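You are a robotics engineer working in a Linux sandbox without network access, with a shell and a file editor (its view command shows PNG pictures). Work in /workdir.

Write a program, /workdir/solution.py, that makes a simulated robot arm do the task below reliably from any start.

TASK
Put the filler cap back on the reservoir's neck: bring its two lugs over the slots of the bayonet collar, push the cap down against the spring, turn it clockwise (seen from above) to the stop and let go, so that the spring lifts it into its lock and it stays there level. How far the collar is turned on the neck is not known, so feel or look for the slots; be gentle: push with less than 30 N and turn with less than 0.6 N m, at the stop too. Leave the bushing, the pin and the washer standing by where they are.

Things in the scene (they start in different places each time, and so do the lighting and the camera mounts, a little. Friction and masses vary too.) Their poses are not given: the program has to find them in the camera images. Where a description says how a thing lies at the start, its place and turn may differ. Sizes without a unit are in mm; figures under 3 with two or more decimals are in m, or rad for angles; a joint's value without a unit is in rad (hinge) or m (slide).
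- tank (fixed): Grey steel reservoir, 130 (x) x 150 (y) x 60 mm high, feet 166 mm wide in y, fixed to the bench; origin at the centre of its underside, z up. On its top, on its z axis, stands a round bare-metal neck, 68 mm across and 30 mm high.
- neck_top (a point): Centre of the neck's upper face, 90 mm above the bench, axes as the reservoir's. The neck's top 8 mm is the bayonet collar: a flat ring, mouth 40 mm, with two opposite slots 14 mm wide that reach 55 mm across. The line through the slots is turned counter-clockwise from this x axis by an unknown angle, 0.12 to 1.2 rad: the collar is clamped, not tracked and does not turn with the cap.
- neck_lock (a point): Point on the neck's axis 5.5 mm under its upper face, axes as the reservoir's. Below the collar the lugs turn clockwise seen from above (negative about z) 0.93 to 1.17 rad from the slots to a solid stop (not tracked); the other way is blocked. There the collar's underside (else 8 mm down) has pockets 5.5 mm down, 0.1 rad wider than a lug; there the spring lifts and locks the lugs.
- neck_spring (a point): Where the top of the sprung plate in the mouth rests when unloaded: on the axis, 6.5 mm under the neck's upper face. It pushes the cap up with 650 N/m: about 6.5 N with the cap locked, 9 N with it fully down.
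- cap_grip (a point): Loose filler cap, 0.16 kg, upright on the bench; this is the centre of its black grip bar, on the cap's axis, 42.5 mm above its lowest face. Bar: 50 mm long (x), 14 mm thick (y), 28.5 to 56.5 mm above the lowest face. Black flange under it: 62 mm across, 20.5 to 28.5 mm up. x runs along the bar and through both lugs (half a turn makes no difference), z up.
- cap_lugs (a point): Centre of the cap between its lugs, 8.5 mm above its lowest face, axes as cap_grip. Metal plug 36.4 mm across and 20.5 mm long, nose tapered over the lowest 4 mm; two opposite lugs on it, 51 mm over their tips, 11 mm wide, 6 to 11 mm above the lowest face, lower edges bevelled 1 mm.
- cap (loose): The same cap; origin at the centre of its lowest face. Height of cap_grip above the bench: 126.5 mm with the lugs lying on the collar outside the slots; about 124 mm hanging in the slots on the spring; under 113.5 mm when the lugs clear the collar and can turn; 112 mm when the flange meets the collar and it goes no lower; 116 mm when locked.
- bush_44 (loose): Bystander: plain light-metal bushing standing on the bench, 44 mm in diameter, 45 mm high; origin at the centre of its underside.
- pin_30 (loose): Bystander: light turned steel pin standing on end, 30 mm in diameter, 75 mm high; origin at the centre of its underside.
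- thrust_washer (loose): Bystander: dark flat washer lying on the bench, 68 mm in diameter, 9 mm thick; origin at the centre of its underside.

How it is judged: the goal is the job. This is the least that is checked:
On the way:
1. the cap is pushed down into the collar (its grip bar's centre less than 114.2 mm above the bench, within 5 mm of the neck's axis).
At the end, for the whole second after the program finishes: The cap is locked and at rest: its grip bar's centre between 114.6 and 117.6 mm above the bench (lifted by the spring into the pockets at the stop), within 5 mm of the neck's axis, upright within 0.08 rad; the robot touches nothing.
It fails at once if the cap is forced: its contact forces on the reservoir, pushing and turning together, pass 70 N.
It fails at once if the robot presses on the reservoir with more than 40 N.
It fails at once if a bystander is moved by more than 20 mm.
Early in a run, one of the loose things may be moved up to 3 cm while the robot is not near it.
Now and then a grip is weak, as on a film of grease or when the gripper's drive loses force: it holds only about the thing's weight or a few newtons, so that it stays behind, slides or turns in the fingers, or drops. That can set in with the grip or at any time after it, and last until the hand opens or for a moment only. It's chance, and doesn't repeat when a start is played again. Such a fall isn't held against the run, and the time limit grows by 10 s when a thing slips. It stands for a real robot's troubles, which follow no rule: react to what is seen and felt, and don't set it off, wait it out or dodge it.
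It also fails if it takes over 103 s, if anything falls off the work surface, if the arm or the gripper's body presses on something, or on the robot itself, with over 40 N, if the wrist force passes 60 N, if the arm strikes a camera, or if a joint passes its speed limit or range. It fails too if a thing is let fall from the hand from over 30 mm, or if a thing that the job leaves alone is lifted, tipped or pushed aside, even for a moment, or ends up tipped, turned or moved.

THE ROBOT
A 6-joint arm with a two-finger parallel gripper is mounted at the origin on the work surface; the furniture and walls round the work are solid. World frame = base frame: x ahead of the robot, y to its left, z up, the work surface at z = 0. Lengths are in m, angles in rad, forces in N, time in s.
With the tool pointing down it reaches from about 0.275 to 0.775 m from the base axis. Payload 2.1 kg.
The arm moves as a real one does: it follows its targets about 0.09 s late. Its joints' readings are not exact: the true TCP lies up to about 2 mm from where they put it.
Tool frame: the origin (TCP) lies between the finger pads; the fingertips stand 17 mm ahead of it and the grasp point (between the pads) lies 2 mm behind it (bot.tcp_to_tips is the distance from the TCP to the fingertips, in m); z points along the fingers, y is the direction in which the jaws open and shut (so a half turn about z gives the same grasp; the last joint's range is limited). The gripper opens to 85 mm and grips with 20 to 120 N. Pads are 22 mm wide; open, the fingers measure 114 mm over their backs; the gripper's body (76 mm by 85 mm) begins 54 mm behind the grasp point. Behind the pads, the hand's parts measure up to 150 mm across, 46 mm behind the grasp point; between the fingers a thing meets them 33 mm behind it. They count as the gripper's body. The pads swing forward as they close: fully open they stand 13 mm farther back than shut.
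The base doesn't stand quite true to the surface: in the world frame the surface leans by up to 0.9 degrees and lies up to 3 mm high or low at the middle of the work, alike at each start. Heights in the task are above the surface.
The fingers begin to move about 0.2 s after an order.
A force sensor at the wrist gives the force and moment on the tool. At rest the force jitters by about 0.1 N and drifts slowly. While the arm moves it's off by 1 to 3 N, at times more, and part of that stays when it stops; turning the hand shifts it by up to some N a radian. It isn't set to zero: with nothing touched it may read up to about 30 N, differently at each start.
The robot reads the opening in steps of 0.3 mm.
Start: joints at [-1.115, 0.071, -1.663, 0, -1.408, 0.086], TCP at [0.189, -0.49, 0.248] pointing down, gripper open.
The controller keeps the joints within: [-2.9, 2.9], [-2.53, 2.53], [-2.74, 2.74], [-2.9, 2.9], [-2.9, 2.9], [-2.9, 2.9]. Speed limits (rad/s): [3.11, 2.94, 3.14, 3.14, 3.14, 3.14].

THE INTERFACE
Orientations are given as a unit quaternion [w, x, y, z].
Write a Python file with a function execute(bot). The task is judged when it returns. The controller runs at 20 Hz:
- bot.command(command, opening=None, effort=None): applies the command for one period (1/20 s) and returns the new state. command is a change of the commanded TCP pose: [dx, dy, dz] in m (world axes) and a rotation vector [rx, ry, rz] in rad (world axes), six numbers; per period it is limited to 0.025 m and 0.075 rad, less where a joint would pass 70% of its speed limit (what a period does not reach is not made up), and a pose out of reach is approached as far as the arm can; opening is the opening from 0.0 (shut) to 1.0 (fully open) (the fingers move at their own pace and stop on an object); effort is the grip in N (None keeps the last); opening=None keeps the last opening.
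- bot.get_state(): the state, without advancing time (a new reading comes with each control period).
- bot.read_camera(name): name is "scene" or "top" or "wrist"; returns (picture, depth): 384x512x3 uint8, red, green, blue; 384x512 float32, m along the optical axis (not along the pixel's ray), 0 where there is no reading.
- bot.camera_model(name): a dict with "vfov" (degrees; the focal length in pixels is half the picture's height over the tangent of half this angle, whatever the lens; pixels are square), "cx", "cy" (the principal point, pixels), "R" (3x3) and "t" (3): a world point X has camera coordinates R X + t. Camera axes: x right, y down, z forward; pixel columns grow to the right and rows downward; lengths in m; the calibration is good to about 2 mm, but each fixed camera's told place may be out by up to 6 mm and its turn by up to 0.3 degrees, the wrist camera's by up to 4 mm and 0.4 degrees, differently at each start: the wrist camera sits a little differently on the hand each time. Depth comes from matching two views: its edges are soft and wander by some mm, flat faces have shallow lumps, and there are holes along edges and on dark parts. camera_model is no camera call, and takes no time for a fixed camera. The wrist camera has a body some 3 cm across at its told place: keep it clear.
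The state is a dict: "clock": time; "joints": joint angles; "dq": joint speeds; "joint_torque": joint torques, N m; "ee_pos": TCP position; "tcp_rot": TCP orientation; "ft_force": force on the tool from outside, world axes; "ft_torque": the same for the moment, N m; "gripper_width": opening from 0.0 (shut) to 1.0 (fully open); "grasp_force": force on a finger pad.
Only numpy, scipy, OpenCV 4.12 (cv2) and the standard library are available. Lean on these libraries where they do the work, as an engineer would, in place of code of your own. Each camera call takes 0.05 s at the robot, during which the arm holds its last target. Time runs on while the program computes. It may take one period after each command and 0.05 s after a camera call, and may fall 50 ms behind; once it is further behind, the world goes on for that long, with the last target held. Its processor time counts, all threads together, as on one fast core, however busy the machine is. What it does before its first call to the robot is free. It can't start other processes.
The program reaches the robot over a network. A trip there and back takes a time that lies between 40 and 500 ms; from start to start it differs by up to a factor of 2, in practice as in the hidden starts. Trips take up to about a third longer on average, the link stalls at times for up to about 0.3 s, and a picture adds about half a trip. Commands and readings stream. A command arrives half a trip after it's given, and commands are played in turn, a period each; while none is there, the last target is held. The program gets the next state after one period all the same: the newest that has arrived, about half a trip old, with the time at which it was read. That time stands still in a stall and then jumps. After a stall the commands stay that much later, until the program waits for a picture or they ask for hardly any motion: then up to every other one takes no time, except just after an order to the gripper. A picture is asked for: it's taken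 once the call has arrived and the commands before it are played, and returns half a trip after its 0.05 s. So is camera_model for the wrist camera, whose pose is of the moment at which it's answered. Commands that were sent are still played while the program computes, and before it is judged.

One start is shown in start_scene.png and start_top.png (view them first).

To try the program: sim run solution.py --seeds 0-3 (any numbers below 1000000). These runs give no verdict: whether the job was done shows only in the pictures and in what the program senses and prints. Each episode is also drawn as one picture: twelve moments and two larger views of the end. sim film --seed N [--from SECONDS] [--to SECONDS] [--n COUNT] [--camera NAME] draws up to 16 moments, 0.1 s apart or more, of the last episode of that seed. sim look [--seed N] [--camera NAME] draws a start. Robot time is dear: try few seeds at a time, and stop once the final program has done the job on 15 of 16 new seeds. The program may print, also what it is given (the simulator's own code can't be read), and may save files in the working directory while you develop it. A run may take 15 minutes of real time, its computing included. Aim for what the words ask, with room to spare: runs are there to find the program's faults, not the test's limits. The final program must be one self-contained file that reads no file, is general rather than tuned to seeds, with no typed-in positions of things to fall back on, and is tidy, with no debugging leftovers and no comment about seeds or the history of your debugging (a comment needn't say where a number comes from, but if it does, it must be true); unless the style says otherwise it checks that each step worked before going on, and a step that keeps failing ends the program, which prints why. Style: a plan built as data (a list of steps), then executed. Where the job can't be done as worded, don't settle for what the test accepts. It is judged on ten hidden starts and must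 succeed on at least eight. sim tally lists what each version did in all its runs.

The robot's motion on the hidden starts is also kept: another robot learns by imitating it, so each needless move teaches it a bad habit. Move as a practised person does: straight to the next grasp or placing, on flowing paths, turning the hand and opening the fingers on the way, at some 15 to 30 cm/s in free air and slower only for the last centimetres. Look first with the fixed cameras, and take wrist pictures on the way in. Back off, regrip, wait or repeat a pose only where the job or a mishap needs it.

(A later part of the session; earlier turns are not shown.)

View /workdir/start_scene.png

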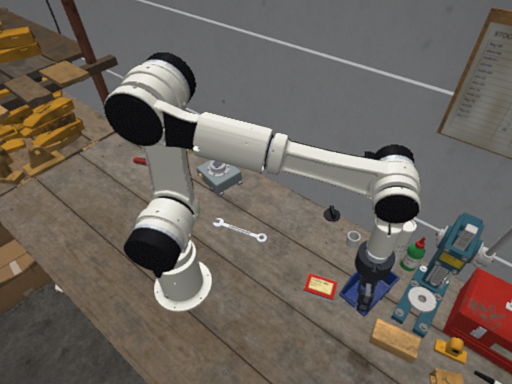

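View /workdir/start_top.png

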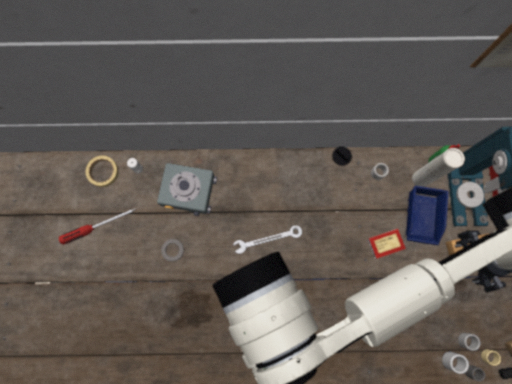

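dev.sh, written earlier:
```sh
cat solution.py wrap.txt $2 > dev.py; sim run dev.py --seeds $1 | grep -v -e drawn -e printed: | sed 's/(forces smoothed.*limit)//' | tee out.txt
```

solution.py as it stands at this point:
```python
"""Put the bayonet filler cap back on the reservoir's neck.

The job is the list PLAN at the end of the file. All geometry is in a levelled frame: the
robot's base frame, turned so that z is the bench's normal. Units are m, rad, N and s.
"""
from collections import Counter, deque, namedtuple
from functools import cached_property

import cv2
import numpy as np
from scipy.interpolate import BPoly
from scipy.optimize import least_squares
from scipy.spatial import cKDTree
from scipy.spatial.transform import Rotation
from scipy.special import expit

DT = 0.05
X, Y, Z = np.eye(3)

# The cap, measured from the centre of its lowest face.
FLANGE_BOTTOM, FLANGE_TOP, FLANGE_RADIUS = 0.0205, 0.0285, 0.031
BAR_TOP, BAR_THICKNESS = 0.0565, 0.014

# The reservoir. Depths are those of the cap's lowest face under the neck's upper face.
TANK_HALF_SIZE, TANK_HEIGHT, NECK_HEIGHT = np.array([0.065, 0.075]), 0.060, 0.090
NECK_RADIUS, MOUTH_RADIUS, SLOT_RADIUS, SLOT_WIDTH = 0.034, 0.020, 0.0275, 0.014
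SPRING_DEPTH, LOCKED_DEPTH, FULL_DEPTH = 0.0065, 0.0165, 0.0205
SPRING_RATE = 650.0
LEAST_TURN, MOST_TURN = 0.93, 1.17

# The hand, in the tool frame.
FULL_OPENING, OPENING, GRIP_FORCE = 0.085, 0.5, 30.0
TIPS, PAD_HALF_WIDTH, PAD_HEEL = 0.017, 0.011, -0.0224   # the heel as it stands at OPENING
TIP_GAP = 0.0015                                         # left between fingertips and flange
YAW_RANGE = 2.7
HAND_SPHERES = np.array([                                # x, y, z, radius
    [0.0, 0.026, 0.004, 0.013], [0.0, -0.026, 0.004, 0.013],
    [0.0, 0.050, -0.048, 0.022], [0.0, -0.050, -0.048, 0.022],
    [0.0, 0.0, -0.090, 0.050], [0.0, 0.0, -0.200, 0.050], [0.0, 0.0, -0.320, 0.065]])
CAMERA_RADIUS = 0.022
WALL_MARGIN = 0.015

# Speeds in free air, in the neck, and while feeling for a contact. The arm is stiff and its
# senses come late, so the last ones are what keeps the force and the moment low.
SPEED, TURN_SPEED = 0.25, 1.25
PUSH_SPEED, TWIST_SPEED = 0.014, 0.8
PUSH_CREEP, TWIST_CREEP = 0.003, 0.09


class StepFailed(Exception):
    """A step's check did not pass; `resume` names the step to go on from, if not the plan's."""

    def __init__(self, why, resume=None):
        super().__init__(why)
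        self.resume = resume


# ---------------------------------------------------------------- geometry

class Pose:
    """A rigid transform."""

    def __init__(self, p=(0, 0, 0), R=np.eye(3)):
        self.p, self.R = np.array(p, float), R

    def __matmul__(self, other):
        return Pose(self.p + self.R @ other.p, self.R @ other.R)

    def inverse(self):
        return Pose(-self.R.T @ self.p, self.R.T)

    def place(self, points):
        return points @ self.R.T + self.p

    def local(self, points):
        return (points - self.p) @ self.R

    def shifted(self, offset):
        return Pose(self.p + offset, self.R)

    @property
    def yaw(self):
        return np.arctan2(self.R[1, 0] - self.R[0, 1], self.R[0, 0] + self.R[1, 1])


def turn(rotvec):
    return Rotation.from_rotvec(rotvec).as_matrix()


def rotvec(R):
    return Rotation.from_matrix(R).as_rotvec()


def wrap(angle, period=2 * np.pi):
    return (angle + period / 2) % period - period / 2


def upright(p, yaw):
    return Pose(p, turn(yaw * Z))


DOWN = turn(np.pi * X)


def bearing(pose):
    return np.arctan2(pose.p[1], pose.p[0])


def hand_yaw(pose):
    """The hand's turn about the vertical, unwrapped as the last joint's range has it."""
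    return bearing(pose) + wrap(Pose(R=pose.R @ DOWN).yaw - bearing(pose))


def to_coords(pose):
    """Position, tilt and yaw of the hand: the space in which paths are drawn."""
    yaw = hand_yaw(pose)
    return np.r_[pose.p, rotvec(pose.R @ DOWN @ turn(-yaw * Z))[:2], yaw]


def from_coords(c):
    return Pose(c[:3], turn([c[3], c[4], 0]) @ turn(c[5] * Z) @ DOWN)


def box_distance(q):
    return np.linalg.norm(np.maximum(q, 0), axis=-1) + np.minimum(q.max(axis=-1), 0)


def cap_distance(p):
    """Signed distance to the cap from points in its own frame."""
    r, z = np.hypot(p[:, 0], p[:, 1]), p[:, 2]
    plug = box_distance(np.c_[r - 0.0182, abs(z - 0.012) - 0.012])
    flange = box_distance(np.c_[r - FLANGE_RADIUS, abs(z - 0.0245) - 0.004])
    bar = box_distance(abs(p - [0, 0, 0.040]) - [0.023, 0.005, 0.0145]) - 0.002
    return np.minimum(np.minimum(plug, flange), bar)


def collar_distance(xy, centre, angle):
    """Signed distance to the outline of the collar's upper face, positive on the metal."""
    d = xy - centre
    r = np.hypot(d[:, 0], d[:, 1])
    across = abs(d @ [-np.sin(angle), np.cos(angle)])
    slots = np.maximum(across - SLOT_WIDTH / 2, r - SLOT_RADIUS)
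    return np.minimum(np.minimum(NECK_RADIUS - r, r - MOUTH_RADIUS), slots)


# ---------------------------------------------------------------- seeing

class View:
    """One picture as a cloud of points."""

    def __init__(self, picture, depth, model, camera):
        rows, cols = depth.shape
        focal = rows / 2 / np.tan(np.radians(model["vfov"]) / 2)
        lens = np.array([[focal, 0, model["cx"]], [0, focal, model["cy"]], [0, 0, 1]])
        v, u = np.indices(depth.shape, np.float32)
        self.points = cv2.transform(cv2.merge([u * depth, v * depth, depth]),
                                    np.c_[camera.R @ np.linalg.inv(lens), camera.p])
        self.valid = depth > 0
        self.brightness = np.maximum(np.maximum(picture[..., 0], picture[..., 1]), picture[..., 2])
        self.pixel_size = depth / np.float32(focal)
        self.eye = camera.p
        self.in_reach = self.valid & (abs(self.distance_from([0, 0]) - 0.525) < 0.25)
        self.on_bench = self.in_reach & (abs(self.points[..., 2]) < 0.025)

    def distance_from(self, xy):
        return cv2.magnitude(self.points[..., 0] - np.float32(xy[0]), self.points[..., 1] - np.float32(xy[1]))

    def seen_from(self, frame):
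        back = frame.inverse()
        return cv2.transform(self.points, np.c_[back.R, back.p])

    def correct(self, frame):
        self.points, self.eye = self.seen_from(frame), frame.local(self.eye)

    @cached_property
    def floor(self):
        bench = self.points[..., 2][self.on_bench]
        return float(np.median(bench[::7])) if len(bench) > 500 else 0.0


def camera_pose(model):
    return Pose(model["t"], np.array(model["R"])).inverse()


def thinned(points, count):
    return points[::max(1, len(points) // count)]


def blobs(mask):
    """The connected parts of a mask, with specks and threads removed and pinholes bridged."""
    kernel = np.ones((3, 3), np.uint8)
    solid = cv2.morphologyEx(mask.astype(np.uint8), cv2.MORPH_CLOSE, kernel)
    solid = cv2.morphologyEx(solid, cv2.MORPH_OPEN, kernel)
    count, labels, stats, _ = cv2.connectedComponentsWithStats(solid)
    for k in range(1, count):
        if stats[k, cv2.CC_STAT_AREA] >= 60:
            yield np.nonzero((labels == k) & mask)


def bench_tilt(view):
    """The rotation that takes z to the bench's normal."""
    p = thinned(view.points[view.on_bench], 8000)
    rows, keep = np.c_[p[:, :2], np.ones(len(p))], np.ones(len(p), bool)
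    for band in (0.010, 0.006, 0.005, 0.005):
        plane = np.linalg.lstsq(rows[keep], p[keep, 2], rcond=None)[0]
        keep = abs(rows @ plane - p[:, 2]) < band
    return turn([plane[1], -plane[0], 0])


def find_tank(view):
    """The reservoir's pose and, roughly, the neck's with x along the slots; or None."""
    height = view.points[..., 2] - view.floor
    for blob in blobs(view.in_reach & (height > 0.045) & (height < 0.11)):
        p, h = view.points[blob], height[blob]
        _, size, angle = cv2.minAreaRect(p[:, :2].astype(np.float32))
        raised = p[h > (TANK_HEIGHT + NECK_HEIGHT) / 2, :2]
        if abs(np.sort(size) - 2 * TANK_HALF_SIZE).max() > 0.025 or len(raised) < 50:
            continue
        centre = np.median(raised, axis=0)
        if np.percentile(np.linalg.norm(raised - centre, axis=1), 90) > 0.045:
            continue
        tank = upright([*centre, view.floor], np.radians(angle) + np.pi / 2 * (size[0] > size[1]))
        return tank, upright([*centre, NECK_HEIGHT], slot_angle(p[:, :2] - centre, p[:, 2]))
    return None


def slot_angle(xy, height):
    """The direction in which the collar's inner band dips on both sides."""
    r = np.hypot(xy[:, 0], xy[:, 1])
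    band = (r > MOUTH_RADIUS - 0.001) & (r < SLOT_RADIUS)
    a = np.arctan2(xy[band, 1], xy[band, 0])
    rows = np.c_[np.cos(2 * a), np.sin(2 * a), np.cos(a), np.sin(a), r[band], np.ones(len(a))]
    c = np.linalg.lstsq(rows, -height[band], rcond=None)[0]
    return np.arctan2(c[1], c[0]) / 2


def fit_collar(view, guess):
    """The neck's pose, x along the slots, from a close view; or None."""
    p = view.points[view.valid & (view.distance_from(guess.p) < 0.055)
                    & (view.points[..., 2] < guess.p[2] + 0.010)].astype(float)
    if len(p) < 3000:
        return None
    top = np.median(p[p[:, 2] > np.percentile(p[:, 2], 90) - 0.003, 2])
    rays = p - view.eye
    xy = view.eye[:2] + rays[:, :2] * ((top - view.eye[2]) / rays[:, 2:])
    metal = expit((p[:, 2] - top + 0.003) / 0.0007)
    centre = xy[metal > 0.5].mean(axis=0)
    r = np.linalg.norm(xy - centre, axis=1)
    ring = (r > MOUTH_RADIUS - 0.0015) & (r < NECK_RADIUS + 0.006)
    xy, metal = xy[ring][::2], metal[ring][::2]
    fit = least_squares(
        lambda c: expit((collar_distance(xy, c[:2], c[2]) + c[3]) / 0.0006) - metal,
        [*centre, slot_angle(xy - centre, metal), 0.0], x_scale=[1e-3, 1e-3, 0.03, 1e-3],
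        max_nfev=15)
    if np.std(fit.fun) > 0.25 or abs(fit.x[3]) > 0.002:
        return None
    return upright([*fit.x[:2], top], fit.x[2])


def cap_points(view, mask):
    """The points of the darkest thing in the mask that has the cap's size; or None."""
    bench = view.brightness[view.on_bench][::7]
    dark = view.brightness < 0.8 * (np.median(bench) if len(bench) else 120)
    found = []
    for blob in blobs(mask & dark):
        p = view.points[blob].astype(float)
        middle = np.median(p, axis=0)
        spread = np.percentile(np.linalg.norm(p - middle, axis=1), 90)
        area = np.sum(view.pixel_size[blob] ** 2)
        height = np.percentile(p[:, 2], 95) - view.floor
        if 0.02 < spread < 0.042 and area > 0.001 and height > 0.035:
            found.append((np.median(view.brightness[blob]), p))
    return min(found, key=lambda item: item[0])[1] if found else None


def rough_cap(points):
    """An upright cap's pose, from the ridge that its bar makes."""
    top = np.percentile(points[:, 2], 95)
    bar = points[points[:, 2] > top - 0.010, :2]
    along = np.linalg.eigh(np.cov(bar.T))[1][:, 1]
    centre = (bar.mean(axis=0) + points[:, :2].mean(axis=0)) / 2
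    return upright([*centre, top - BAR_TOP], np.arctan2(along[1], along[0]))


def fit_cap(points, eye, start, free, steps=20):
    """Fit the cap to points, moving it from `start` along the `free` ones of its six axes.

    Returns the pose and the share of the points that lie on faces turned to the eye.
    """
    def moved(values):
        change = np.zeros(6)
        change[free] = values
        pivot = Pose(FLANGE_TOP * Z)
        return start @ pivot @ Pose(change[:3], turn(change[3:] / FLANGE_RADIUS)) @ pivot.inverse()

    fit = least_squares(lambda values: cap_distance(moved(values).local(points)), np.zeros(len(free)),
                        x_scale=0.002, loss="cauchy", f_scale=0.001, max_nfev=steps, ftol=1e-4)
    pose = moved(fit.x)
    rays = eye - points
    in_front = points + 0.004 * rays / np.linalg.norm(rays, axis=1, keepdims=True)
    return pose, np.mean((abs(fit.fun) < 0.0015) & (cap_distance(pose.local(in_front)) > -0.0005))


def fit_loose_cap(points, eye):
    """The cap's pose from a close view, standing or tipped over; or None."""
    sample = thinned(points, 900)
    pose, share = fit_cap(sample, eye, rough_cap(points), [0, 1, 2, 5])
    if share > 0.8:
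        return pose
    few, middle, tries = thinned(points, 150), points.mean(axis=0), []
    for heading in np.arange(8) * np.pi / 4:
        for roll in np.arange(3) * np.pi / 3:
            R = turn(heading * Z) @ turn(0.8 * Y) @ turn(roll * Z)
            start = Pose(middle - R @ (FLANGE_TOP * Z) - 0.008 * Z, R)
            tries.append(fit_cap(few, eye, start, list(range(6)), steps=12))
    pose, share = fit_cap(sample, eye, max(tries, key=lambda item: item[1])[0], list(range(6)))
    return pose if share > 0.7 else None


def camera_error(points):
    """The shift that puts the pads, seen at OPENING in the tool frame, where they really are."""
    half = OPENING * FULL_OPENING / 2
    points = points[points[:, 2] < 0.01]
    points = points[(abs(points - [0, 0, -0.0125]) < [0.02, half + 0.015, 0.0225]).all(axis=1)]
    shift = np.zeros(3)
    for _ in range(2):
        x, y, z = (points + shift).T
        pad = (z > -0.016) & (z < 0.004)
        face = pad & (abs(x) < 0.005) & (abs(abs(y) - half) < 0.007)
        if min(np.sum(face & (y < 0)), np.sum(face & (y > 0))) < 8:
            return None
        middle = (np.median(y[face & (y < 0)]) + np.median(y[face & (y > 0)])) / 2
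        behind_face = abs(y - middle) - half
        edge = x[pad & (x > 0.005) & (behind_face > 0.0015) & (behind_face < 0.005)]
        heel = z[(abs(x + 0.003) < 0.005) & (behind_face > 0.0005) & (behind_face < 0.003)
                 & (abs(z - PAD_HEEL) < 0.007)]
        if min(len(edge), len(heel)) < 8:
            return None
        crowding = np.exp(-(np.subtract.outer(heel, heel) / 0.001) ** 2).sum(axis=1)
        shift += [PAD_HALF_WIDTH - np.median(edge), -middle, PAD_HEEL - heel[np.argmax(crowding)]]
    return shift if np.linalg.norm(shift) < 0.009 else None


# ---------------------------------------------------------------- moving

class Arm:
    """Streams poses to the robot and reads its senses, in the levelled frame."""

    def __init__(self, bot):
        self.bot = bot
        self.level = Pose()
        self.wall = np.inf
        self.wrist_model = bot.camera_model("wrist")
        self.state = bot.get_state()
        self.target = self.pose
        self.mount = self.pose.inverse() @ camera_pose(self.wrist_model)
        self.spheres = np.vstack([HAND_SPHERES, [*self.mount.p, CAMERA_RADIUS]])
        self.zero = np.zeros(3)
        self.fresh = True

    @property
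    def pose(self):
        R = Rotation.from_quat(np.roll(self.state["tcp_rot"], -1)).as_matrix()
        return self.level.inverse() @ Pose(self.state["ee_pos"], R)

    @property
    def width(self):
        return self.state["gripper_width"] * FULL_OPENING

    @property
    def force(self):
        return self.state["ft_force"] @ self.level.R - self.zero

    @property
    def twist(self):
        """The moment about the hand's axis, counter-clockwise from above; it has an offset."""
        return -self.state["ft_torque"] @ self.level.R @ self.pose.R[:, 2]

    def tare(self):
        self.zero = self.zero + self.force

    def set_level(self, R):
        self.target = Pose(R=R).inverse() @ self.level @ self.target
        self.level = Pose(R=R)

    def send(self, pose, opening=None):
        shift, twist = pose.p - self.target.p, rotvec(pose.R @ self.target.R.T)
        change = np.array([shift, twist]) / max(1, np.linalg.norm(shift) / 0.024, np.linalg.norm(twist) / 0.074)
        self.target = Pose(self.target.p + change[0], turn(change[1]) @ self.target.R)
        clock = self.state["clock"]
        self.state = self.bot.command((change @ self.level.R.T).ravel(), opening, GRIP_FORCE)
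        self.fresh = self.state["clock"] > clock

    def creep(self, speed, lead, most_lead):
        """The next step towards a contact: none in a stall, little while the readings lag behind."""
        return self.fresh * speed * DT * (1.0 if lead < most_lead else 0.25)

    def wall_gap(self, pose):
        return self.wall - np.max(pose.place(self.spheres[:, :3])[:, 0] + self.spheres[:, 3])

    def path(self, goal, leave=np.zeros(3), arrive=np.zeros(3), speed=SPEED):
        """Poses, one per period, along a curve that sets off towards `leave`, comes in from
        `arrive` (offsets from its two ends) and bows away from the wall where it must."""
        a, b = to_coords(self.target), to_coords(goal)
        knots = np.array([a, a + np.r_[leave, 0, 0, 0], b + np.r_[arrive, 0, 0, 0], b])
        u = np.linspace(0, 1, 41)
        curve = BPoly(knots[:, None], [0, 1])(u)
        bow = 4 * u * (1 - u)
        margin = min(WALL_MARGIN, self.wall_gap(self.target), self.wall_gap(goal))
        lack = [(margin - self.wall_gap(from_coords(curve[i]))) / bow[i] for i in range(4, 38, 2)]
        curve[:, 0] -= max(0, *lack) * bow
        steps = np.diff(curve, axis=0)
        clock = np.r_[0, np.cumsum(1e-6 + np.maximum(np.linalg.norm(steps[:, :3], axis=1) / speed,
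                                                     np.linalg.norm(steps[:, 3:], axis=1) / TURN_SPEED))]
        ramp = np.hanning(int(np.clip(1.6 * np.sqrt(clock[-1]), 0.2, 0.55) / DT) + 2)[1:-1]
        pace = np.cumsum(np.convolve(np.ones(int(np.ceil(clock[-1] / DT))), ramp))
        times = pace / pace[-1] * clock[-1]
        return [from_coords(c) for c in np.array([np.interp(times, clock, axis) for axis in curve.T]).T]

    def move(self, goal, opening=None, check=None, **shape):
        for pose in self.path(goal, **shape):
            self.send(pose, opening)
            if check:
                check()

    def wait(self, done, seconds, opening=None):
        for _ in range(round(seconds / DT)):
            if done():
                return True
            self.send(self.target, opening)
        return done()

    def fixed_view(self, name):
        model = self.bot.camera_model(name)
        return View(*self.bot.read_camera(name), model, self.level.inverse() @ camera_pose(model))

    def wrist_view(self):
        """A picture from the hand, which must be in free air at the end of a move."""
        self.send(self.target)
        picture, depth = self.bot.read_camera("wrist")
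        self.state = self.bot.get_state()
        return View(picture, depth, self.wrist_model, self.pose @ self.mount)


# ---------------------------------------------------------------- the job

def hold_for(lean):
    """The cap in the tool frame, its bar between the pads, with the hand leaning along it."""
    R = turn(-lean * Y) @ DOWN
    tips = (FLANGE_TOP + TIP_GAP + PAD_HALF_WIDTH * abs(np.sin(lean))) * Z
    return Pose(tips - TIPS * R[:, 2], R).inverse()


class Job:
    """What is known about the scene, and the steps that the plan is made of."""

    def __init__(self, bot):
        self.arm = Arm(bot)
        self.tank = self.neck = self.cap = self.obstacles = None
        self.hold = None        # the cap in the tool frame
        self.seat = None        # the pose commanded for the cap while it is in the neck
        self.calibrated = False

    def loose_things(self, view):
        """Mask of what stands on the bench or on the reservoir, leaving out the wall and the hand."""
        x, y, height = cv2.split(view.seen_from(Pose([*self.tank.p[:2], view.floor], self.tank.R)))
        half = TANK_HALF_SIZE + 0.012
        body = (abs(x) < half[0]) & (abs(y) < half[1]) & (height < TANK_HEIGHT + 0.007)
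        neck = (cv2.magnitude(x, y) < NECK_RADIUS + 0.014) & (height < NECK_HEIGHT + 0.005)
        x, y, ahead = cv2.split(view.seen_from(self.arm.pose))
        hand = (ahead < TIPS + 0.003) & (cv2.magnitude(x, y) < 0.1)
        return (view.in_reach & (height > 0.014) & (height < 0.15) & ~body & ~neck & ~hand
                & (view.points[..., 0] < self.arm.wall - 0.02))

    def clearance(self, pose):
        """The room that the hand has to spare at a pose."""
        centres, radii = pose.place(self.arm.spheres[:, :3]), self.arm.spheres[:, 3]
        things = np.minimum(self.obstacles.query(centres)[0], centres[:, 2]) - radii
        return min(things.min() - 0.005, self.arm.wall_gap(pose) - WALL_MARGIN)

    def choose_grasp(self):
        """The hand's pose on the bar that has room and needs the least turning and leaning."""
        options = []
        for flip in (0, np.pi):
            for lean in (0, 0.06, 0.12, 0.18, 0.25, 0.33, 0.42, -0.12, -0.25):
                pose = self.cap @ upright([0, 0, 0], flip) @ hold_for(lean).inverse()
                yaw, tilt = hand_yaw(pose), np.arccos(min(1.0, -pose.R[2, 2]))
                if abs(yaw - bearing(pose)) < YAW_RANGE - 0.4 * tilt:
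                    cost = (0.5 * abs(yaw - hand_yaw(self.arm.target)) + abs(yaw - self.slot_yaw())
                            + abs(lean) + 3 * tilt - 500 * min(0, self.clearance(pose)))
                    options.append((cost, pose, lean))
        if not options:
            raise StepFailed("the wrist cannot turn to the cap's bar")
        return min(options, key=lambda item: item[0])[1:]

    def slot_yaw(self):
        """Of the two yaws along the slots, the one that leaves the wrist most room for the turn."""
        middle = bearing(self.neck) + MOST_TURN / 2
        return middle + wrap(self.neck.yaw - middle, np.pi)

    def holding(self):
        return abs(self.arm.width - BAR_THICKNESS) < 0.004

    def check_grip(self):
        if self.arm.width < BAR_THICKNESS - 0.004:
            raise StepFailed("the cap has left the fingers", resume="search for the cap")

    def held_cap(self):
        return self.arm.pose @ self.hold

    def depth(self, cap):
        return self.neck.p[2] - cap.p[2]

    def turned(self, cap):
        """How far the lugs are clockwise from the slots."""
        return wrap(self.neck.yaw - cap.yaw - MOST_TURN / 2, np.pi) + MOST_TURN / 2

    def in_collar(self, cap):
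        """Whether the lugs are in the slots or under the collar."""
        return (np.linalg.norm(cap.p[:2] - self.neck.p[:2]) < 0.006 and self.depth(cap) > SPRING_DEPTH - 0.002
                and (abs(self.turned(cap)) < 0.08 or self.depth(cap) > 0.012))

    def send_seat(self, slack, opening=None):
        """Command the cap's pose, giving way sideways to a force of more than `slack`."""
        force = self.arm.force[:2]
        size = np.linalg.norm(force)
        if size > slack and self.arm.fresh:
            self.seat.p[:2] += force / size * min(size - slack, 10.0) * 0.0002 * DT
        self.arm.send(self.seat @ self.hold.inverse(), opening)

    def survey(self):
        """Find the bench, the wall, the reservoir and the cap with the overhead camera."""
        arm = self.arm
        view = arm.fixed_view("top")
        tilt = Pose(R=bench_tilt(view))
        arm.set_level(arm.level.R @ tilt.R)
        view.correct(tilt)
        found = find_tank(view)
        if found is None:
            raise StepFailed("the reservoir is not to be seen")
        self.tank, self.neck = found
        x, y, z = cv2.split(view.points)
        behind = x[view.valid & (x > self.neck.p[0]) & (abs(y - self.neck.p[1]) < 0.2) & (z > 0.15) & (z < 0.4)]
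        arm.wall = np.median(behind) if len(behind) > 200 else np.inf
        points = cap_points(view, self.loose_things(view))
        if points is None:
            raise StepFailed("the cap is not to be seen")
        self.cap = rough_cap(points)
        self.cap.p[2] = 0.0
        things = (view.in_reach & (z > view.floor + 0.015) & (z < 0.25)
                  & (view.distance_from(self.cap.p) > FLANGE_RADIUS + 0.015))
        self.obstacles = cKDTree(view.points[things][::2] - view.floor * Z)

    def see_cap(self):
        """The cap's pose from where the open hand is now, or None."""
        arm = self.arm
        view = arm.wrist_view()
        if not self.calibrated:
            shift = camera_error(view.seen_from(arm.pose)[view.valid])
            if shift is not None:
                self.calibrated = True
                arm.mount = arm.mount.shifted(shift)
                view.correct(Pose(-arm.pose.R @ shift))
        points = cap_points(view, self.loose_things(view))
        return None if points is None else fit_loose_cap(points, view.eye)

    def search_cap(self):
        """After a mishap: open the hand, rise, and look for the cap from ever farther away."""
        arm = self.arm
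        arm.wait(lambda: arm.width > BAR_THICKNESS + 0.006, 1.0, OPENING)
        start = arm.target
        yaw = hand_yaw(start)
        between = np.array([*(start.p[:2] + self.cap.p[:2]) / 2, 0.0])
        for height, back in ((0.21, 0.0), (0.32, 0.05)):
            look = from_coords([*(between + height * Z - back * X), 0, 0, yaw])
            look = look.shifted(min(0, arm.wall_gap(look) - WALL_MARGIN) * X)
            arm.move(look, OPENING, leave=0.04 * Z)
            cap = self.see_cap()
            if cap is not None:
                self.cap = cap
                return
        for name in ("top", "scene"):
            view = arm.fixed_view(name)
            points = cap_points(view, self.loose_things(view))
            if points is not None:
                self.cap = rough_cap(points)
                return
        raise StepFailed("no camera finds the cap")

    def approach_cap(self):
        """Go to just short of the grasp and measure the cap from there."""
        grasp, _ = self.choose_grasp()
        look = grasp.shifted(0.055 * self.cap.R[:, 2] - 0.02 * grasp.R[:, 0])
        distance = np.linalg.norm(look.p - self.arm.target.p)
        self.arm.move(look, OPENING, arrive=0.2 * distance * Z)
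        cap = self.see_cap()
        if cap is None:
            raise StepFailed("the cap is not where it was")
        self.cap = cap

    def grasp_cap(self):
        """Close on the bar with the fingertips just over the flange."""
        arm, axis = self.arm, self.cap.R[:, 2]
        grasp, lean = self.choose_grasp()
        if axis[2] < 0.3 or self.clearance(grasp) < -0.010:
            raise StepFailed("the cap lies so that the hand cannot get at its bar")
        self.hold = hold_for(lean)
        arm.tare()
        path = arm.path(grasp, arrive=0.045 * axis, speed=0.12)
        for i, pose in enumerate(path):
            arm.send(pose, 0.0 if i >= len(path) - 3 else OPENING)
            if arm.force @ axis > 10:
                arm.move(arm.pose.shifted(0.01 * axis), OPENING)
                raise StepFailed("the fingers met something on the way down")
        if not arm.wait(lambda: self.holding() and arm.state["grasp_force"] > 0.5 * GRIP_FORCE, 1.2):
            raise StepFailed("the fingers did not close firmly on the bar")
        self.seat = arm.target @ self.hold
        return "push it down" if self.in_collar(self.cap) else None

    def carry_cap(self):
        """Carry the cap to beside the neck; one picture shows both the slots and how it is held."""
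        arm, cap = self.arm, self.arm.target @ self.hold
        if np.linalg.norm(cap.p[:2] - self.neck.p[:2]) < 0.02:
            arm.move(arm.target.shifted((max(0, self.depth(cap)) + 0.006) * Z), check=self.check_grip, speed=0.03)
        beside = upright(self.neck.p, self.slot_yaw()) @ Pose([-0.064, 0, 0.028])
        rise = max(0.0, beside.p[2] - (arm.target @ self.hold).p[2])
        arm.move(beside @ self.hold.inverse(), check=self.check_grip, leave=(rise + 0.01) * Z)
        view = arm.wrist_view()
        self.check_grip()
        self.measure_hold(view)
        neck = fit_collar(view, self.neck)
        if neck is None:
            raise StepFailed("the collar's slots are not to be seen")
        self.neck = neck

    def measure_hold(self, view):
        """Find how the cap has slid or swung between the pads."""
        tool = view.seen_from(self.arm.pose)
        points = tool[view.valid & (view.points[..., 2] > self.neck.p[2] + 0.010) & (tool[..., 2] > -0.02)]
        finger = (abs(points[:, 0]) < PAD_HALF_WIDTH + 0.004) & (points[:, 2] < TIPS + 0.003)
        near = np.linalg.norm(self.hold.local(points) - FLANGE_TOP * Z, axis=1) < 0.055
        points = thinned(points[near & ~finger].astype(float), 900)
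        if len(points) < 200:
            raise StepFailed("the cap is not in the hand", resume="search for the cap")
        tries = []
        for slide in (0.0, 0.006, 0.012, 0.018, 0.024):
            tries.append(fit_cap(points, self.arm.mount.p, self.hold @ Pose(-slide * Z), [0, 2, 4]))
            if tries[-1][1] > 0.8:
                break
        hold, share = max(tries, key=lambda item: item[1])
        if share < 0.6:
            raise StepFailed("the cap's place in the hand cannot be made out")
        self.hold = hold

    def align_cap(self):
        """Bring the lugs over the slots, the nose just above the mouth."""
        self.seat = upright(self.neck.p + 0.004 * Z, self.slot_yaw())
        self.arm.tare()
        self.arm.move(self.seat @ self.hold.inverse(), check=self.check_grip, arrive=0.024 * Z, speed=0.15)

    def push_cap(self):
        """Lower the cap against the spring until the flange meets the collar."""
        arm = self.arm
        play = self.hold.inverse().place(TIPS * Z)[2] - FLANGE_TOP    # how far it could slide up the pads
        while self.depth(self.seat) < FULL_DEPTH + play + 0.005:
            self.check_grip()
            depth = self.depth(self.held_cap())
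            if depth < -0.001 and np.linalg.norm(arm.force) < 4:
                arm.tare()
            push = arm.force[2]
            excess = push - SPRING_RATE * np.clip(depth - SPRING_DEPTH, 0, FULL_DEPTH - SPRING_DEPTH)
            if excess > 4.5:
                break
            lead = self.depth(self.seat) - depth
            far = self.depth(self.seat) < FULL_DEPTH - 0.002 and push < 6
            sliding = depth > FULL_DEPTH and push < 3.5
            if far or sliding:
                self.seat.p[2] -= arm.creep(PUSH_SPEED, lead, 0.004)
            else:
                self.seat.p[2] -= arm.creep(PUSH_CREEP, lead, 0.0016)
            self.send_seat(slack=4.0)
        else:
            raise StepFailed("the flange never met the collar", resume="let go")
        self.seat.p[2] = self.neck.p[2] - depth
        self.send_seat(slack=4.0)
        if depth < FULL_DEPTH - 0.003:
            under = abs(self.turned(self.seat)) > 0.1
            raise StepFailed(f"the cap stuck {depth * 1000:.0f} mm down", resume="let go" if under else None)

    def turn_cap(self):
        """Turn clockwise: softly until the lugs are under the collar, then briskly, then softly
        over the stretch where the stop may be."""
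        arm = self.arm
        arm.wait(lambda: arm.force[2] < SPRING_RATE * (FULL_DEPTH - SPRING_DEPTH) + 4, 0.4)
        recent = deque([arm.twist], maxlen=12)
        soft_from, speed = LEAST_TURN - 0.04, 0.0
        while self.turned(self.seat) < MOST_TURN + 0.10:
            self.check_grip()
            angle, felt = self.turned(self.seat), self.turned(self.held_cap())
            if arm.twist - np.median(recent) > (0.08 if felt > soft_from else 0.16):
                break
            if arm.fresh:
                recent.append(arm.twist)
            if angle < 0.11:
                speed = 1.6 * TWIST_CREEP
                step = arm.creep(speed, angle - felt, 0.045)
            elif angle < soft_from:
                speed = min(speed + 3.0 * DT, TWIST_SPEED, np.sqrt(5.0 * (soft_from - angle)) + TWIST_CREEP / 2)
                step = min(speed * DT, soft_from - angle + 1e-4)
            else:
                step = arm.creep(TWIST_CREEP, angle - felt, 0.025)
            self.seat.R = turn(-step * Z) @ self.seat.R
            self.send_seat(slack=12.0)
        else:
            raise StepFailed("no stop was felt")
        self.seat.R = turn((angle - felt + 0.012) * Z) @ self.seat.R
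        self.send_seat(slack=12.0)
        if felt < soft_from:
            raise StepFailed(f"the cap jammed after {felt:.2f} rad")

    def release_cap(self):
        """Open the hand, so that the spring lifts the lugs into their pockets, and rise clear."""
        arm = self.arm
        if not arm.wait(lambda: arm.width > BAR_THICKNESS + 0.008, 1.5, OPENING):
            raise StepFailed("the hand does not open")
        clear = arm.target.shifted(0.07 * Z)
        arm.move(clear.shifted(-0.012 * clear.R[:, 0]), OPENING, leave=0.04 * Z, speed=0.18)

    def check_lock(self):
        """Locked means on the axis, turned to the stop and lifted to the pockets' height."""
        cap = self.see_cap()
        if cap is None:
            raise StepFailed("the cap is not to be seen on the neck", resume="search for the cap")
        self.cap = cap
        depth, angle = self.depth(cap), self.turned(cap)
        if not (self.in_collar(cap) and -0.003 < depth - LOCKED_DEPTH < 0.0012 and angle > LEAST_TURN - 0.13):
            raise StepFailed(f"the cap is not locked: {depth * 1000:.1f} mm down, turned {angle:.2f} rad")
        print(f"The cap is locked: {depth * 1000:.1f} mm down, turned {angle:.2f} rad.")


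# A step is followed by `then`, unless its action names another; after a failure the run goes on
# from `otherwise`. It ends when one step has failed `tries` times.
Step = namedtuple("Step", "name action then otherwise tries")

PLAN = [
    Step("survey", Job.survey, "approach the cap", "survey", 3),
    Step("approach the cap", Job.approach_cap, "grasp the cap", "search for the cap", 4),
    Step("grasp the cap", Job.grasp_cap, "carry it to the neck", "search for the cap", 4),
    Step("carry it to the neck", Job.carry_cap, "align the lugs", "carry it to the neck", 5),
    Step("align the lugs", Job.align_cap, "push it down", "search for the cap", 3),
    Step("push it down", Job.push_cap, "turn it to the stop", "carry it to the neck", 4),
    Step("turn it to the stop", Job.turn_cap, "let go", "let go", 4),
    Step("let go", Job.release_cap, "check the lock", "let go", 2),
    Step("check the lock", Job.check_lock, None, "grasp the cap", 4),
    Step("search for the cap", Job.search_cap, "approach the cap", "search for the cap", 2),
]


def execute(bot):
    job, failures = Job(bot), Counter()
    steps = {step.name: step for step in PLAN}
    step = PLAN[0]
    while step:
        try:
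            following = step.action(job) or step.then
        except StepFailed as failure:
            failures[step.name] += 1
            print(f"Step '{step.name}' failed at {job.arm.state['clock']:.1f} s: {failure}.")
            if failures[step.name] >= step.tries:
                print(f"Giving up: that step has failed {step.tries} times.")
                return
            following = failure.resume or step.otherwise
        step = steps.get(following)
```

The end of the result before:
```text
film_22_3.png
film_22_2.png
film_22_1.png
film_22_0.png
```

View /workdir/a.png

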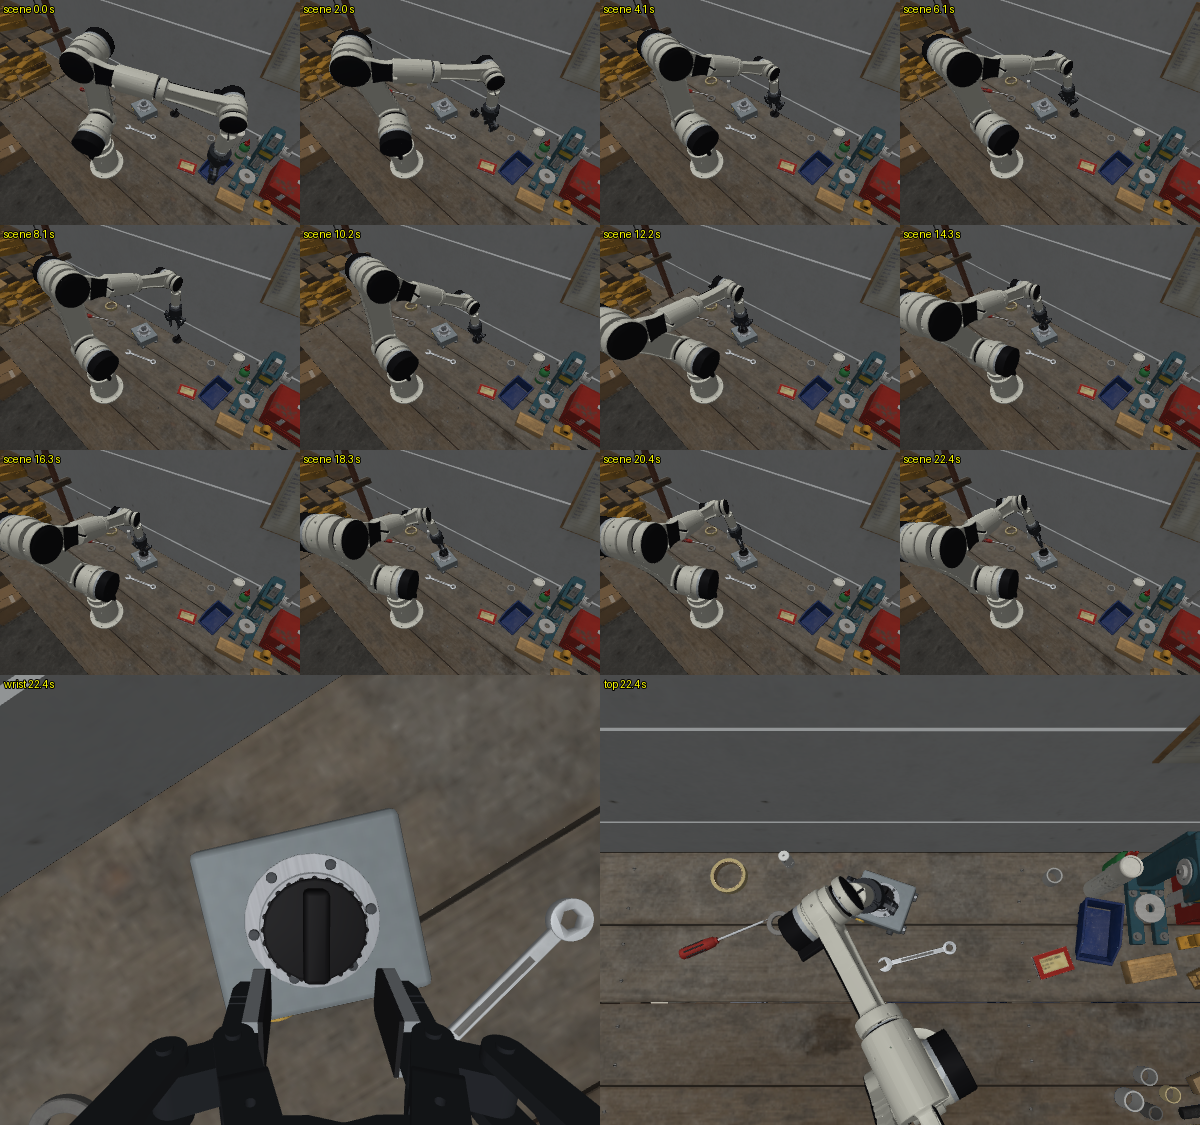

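```bash
cd /workdir; cat > t8.py <<'E'
import pickle,sys
from solution import *
for n in sys.argv[1:]:
    o=pickle.load(open(f'd/{n}.pkl','rb'));m=o['models']['wrist'];r=o['log'][-1];L=Pose(R=r['level']);N=Pose(*r['neck'])
    P=lambda s:L.inverse()@Pose(s['ee_pos'],Rotation.from_quat(np.roll(s['tcp_rot'],-1)).as_matrix())
    mt=(L@P(o['s0'])).inverse()@camera_pose(m)
    p=o['pics'][1];v=View(*p[1],m,P(p[2])@mt);mt=mt.shifted(camera_error(v.seen_from(P(p[2]))[v.valid]))
    out=[]
    for p in o['pics'][-2:]:
        v=View(*p[1],m,P(p[2])@mt);z=v.points[...,2];d=v.distance_from(N.p)
        k=v.valid&(d>.054)&(d<.063)&(abs(z-N.p[2]+.03)<.005)
        q=v.points[k].astype(float)-N.p;c=np.linalg.lstsq(np.c_[q[:,:2],np.ones(len(q))],q[:,2],rcond=None)[0]
        out+=[np.median(q[:,2])*1e3,c[2]*1e3,c[0]*1e3,c[1]*1e3]
    k=v.valid&(d<.029)&(abs(z-N.p[2]-.012)<.005);k2=v.valid&(d<.029)&(abs(z-N.p[2]-.04)<.003)
    print(n,np.round(out,2),'flange',28.5-1e3*np.median(z[k]-N.p[2]),'bar',56.5-1e3*np.median(z[k2]-N.p[2]))
E
python3 t8.py 2d052f57 0ce32950 035cad1b 28d7528e
```

```text
2d052f57 [-29.89 -29.81  -7.33  -1.99 -28.44 -28.46  -1.93  -2.22] flange 15.026496708393097 bar 15.428324282169342
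0ce32950 [-29.79 -29.7   -6.06  -7.87 -29.07 -29.04  -4.76  -3.98] flange 15.690637737512589 bar 16.154472768306732
035cad1b [-29.97 -29.89  -5.21  -7.9  -29.66 -29.65 -10.94  -5.73] flange 16.108909606933594 bar 16.399134933948517
28d7528e [-29.92 -29.92  -6.38   0.76 -29.53 -29.49  -5.5    5.72] flange 15.883116036653519 bar 16.207971662282944
```

```bash
cd /workdir; python3 - <<'E'
s=open('solution.py').read()
def rep(a,b):
    global s
    assert s.count(a)==1,a
    s=s.replace(a,b)
def between(a,b,new):
    global s
    i=s.index(a);j=s.index(b,i) if b else len(s)
    s=s[:i]+new+s[j:]
rep("(1.0 if lead < most_lead else 0.25)","np.interp(lead / most_lead, [0.9, 1.2], [1.0, 0.1])")
rep("SPRING_RATE = 650.0\n","SPRING_RATE = 650.0\nFULL_SPRING = SPRING_RATE * (FULL_DEPTH - SPRING_DEPTH)\n")
rep("push - SPRING_RATE * np.clip(depth - SPRING_DEPTH, 0, FULL_DEPTH - SPRING_DEPTH)","push - np.clip(SPRING_RATE * (depth - SPRING_DEPTH), 0, FULL_SPRING)")
rep("arm.wait(lambda: arm.force[2] < SPRING_RATE * (FULL_DEPTH - SPRING_DEPTH) + 4, 0.4)","arm.wait(lambda: arm.force[2] < FULL_SPRING + 4, 0.2)")
rep("""        self.seat.p[2] = self.neck.p[2] - depth
""","""        self.seat.p[2] = self.neck.p[2] - depth + 0.0001
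""")
rep("(0.08 if felt > soft_from else 0.16)","(0.065 if felt > soft_from else 0.18)")
rep("""            self.seat.R = turn(-step * Z) @ self.seat.R
""","""            if arm.fresh and arm.force[2] > FULL_SPRING + 4 and felt > 0.01:    # the flange rubs
                self.seat.p[2] += 0.0005 * DT
            self.seat.R = turn(-step * Z) @ self.seat.R
""")
rep("arm.creep(TWIST_CREEP, angle - felt, 0.025)","arm.creep(TWIST_CREEP, angle - felt, 0.023)")
between("    def see_cap","    def search_cap",'''    def look(self):
        """A wrist picture with the hand open; the first one also shows how the camera sits."""
        arm = self.arm
        view = arm.wrist_view()
        if not self.calibrated:
            shift = camera_error(view.seen_from(arm.pose)[view.valid])
            if shift is not None:
                self.calibrated = True
                arm.mount = arm.mount.shifted(shift)
                view.correct(Pose(-arm.pose.R @ shift))
        return view

    def cap_in(self, view):
        points = cap_points(view, self.loose_things(view))
        return None if points is None else fit_loose_cap(points, view.eye)

    def open_hand(self):
        if not self.arm.wait(lambda: self.arm.width > BAR_THICKNESS + 0.008, 1.5, OPENING):
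            raise StepFailed("the hand does not open")

''')
s=s.replace("self.see_cap()","self.cap_in(self.look())")
rep("        arm.wait(lambda: arm.width > BAR_THICKNESS + 0.006, 1.0, OPENING)\n","        self.open_hand()\n")
rep('''        grasp, _ = self.choose_grasp()
''','''        self.open_hand()
        grasp, _ = self.choose_grasp()
''')
rep('''        if not arm.wait(lambda: arm.width > BAR_THICKNESS + 0.008, 1.5, OPENING):
            raise StepFailed("the hand does not open")
        clear''','''        self.open_hand()
        clear''')
between("    def carry_cap","        view = arm.wrist_view()\n        self.check_grip()",'''    def carry_cap(self):
        """Carry the cap to beside the neck; one picture shows both the slots and how it is held."""
        arm, start = self.arm, self.arm.target

        def check():
            lifted = np.linalg.norm(arm.target.p - start.p)
            if lifted < 0.015 and self.depth(self.held_cap()) > 0 and arm.state["grasp_force"] < 0.4 * GRIP_FORCE:
                raise StepFailed("the grip is weak", resume="approach the cap")
            self.check_grip()

        beside = upright(self.neck.p, self.slot_yaw()) @ Pose([-0.064, 0, 0.028])
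        rise = max(0.0, beside.p[2] - (start @ self.hold).p[2])
        arm.move(beside @ self.hold.inverse(), check=check, leave=(rise + 0.01) * Z)
''')
rep('''    def release_cap(self):''','''    def withdraw_cap(self):
        """Draw the cap straight up out of the mouth."""
        arm = self.arm

        def check():
            self.check_grip()
            if arm.force[2] < -8:
                raise StepFailed("the lugs catch under the collar")

        rise = max(0.0, self.depth(self.seat)) + 0.004
        arm.move(arm.target.shifted(rise * Z), check=check, speed=PUSH_SPEED)

    def release_cap(self):''')
rep('''        return "push it down" if self.in_collar(self.cap) else None
''','''        if self.in_collar(self.cap):
            return "push it down"
        return "draw it out" if np.linalg.norm(self.cap.p - self.neck.p) < 0.03 else None
''')
between("    def check_lock","        depth, angle = self.depth(cap)",'''    def check_lock(self):
        """Locked means on the axis, turned to the stop and lifted to the pockets' height."""
        view = self.look()
        cap = self.cap_in(view)
        if cap is None:
            raise StepFailed("the cap is not to be seen on the neck", resume="search for the cap")
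        self.cap = cap
        tops = view.points[..., 2][view.valid & (abs(view.distance_from(self.neck.p) - 0.058) < 0.005)]
        tops = tops[abs(tops + NECK_HEIGHT - TANK_HEIGHT - self.neck.p[2]) < 0.006]
        if len(tops) > 200:     # heights compare best within one picture
            self.neck.p[2] = np.median(tops) + NECK_HEIGHT - TANK_HEIGHT
''')
rep("if not (self.in_collar(cap) and -0.003 < depth - LOCKED_DEPTH < 0.0012 and angle > LEAST_TURN - 0.13):",
"""if not (self.in_collar(cap) and abs(depth - LOCKED_DEPTH) < 0.0012 and angle > LEAST_TURN - 0.13
                and cap.R[2, 2] > np.cos(0.06)):""")
rep('''"turn it to the stop", "carry it to the neck", 4),''','''"turn it to the stop", "draw it out", 4),''')
rep('''    Step("search for the cap"''','''    # Only after a mishap:
    Step("draw it out", Job.withdraw_cap, "carry it to the neck", "let go", 3),
    Step("search for the cap"''')
open('solution.py','w').write(s)
E
cat > x2.txt <<'E'
# false stop at 0.5 rad, after a first try with a wrong slot angle
_al=Job.align_cap; _n=[0,0]
def _align(self):
    _n[0]+=1
    if _n[0]==1: self.neck=upright(self.neck.p,self.neck.yaw+.3)
    _al(self)
PLAN[4]=PLAN[4]._replace(action=_align)
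_cg=Job.check_grip
def _chk(self):
    _cg(self)
    if self.seat is not None and _n[0]>1 and not _n[1] and self.depth(self.seat)>.015 and self.turned(self.seat)>.5:
        _n[1]=1; raise StepFailed('injected false stop')
Job.check_grip=_chk
E
cat > x3.txt <<'E'
_c=[0]
def _meddle(s,c,o,e):
    j=s.job
    if j is not None and j.hold is not None and s.log and s.log[-1].get('fn') in('carry_cap','align_cap'):
        _c[0]+=1
        k=3+int(abs(s.s0['ft_force'][0])*100)%18
        if _c[0]==k: print('drop at tick',k); return c,.2,e
        if _c[0]==k+6: return c,0.,e
    return c,o,e
E
sh dev.sh 4-5 x2.txt; sh dev.sh 6-9 x3.txt
```

```text
seed 4: ran (26.1 s, 0.17 s of it while the program computed)
  peaks : {'wrist_N': 26.69, 'joint_speed': 0.38}
    Step 'push it down' failed at 8.7 s: the cap stuck 6 mm down.
    Step 'turn it to the stop' failed at 16.3 s: injected false stop.
    Step 'check the lock' failed at 17.9 s: the cap is not locked: 19.1 mm down, turned 0.52 rad.
    The cap is locked: 17.4 mm down, turned 1.04 rad.
    log 65bd3fbf mount [-0.001  -0.0009 -0.002 ] lean 0.0 neck [0.4184 0.1376 0.0904] cap [0.4174 0.1357 0.073 ] wall 0.6197338
    peak push 20.0 lateral 7.1 twist 0.17 slide [ 0.  -0.   1.5] mingrip 30.386381149291992
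    appro@0.4 grasp@3.3 carry@4.8 align@6.8 push_@7.7 withd@8.7 carry@10.0 align@11.1 push_@12.1 turn_@14.7 relea@16.3 check@17.7 grasp@18.0 push_@19.5 turn_@20.6 relea@23.2 check@24.5
seed 5: ran (26.25 s, 0.21 s of it while the program computed)
  peaks : {'wrist_N': 29.74, 'joint_speed': 0.27}
    Step 'push it down' failed at 9.3 s: the cap stuck 6 mm down.
    Step 'turn it to the stop' failed at 16.8 s: injected false stop.
    Step 'check the lock' failed at 18.4 s: the cap is not locked: 18.8 mm down, turned 0.56 rad.
    The cap is locked: 16.3 mm down, turned 0.97 rad.
    log 13cec196 mount [-0.0027 -0.0019 -0.0013] lean 0.0 neck [0.4624 0.1025 0.089 ] cap [0.4622 0.1017 0.0727] wall 0.620771
    peak push 20.9 lateral 6.0 twist 0.83 slide [ 0.  -0.   1.5] mingrip 31.79258108139038
    appro@0.6 grasp@3.7 carry@5.2 align@7.3 push_@8.3 withd@9.3 carry@10.5 align@11.7 push_@12.7 turn_@15.2 relea@16.8 check@18.2 grasp@18.5 push_@20.0 turn_@21.4 relea@23.3 check@24.6
2 run
seed 6: ran (29.59 s, 0.37 s of it while the program computed)
  peaks : {'wrist_N': 2.01, 'joint_speed': 0.32}
    Step 'approach the cap' failed at 2.6 s: the cap is not where it was.
    Step 'approach the cap' failed at 8.5 s: the cap is not where it was.
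    Step 'approach the cap' failed at 14.0 s: the cap is not where it was.
    Step 'grasp the cap' failed at 21.0 s: the cap lies so that the hand cannot get at its bar.
    Step 'grasp the cap' failed at 23.4 s: the cap lies so that the hand cannot get at its bar.
    Step 'grasp the cap' failed at 25.8 s: the cap lies so that the hand cannot get at its bar.
    Step 'grasp the cap' failed at 28.2 s: the cap lies so that the hand cannot get at its bar.
    Giving up: that step has failed 4 times.
    log 2d2e74f9 mount [-0.     -0.0024  0.0035] lean None neck [0.4474 0.1307 0.09  ] cap [ 0.4374 -0.0781 -0.0012] wall 0.6207518
    appro@0.4 searc@2.7 appro@5.4 searc@8.6 appro@11.3 searc@14.0 appro@16.9 searc@21.0 appro@22.3 searc@23.5 appro@24.7 searc@25.9 appro@27.1
seed 7: ran (20.69 s, 0.06 s of it while the program computed)
  peaks : {'wrist_N': 1.96, 'joint_speed': 0.38}
    Step 'approach the cap' failed at 2.5 s: the cap is not where it was.
    Step 'approach the cap' failed at 8.1 s: the cap is not where it was.
    Step 'approach the cap' failed at 13.5 s: the cap is not where it was.
    Step 'approach the cap' failed at 19.4 s: the cap is not where it was.
    Giving up: that step has failed 4 times.
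    log 18334681 mount [0.0001 0.0002 0.0018] lean None neck [0.4708 0.1853 0.09  ] cap [-0.1071 -0.5791 -0.0154] wall 0.6197924
    appro@0.3 searc@2.6 appro@5.2 searc@8.1 appro@10.8 searc@13.6 appro@16.3
seed 8: stopped at 9.47 s: the arm or the gripper's body pressed on something with over 40 N (arm wrist1 on wall_y1_c0) (9.47 s, 0.49 s of it while the program computed)
  peaks : {'wrist_N': 3.22, 'joint_speed': 0.34}
    drop at tick 14
    Step 'carry it to the neck' failed at 6.2 s: the cap has left the fingers.
seed 9: ran (23.57 s, 2.22 s of it while the program computed)
  peaks : {'wrist_N': 3.18, 'joint_speed': 0.68}
    drop at tick 20
    Step 'carry it to the neck' failed at 6.4 s: the cap has left the fingers.
    Step 'grasp the cap' failed at 10.3 s: the cap lies so that the hand cannot get at its bar.
    Step 'grasp the cap' failed at 14.2 s: the cap lies so that the hand cannot get at its bar.
    Step 'grasp the cap' failed at 18.0 s: the cap lies so that the hand cannot get at its bar.
    Step 'grasp the cap' failed at 22.0 s: the cap lies so that the hand cannot get at its bar.
    Giving up: that step has failed 4 times.
    log 2d08179b mount [-0.0001 -0.0024  0.002 ] lean -0.17999999999999997 neck [0.485  0.1723 0.09  ] cap [0.4667 0.0439 0.0148] wall 0.62643933
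    appro@0.3 grasp@3.3 carry@4.7 searc@6.4 appro@8.6 searc@10.6 appro@12.6 searc@14.4 appro@16.4 searc@18.4 appro@20.3
4 run
```

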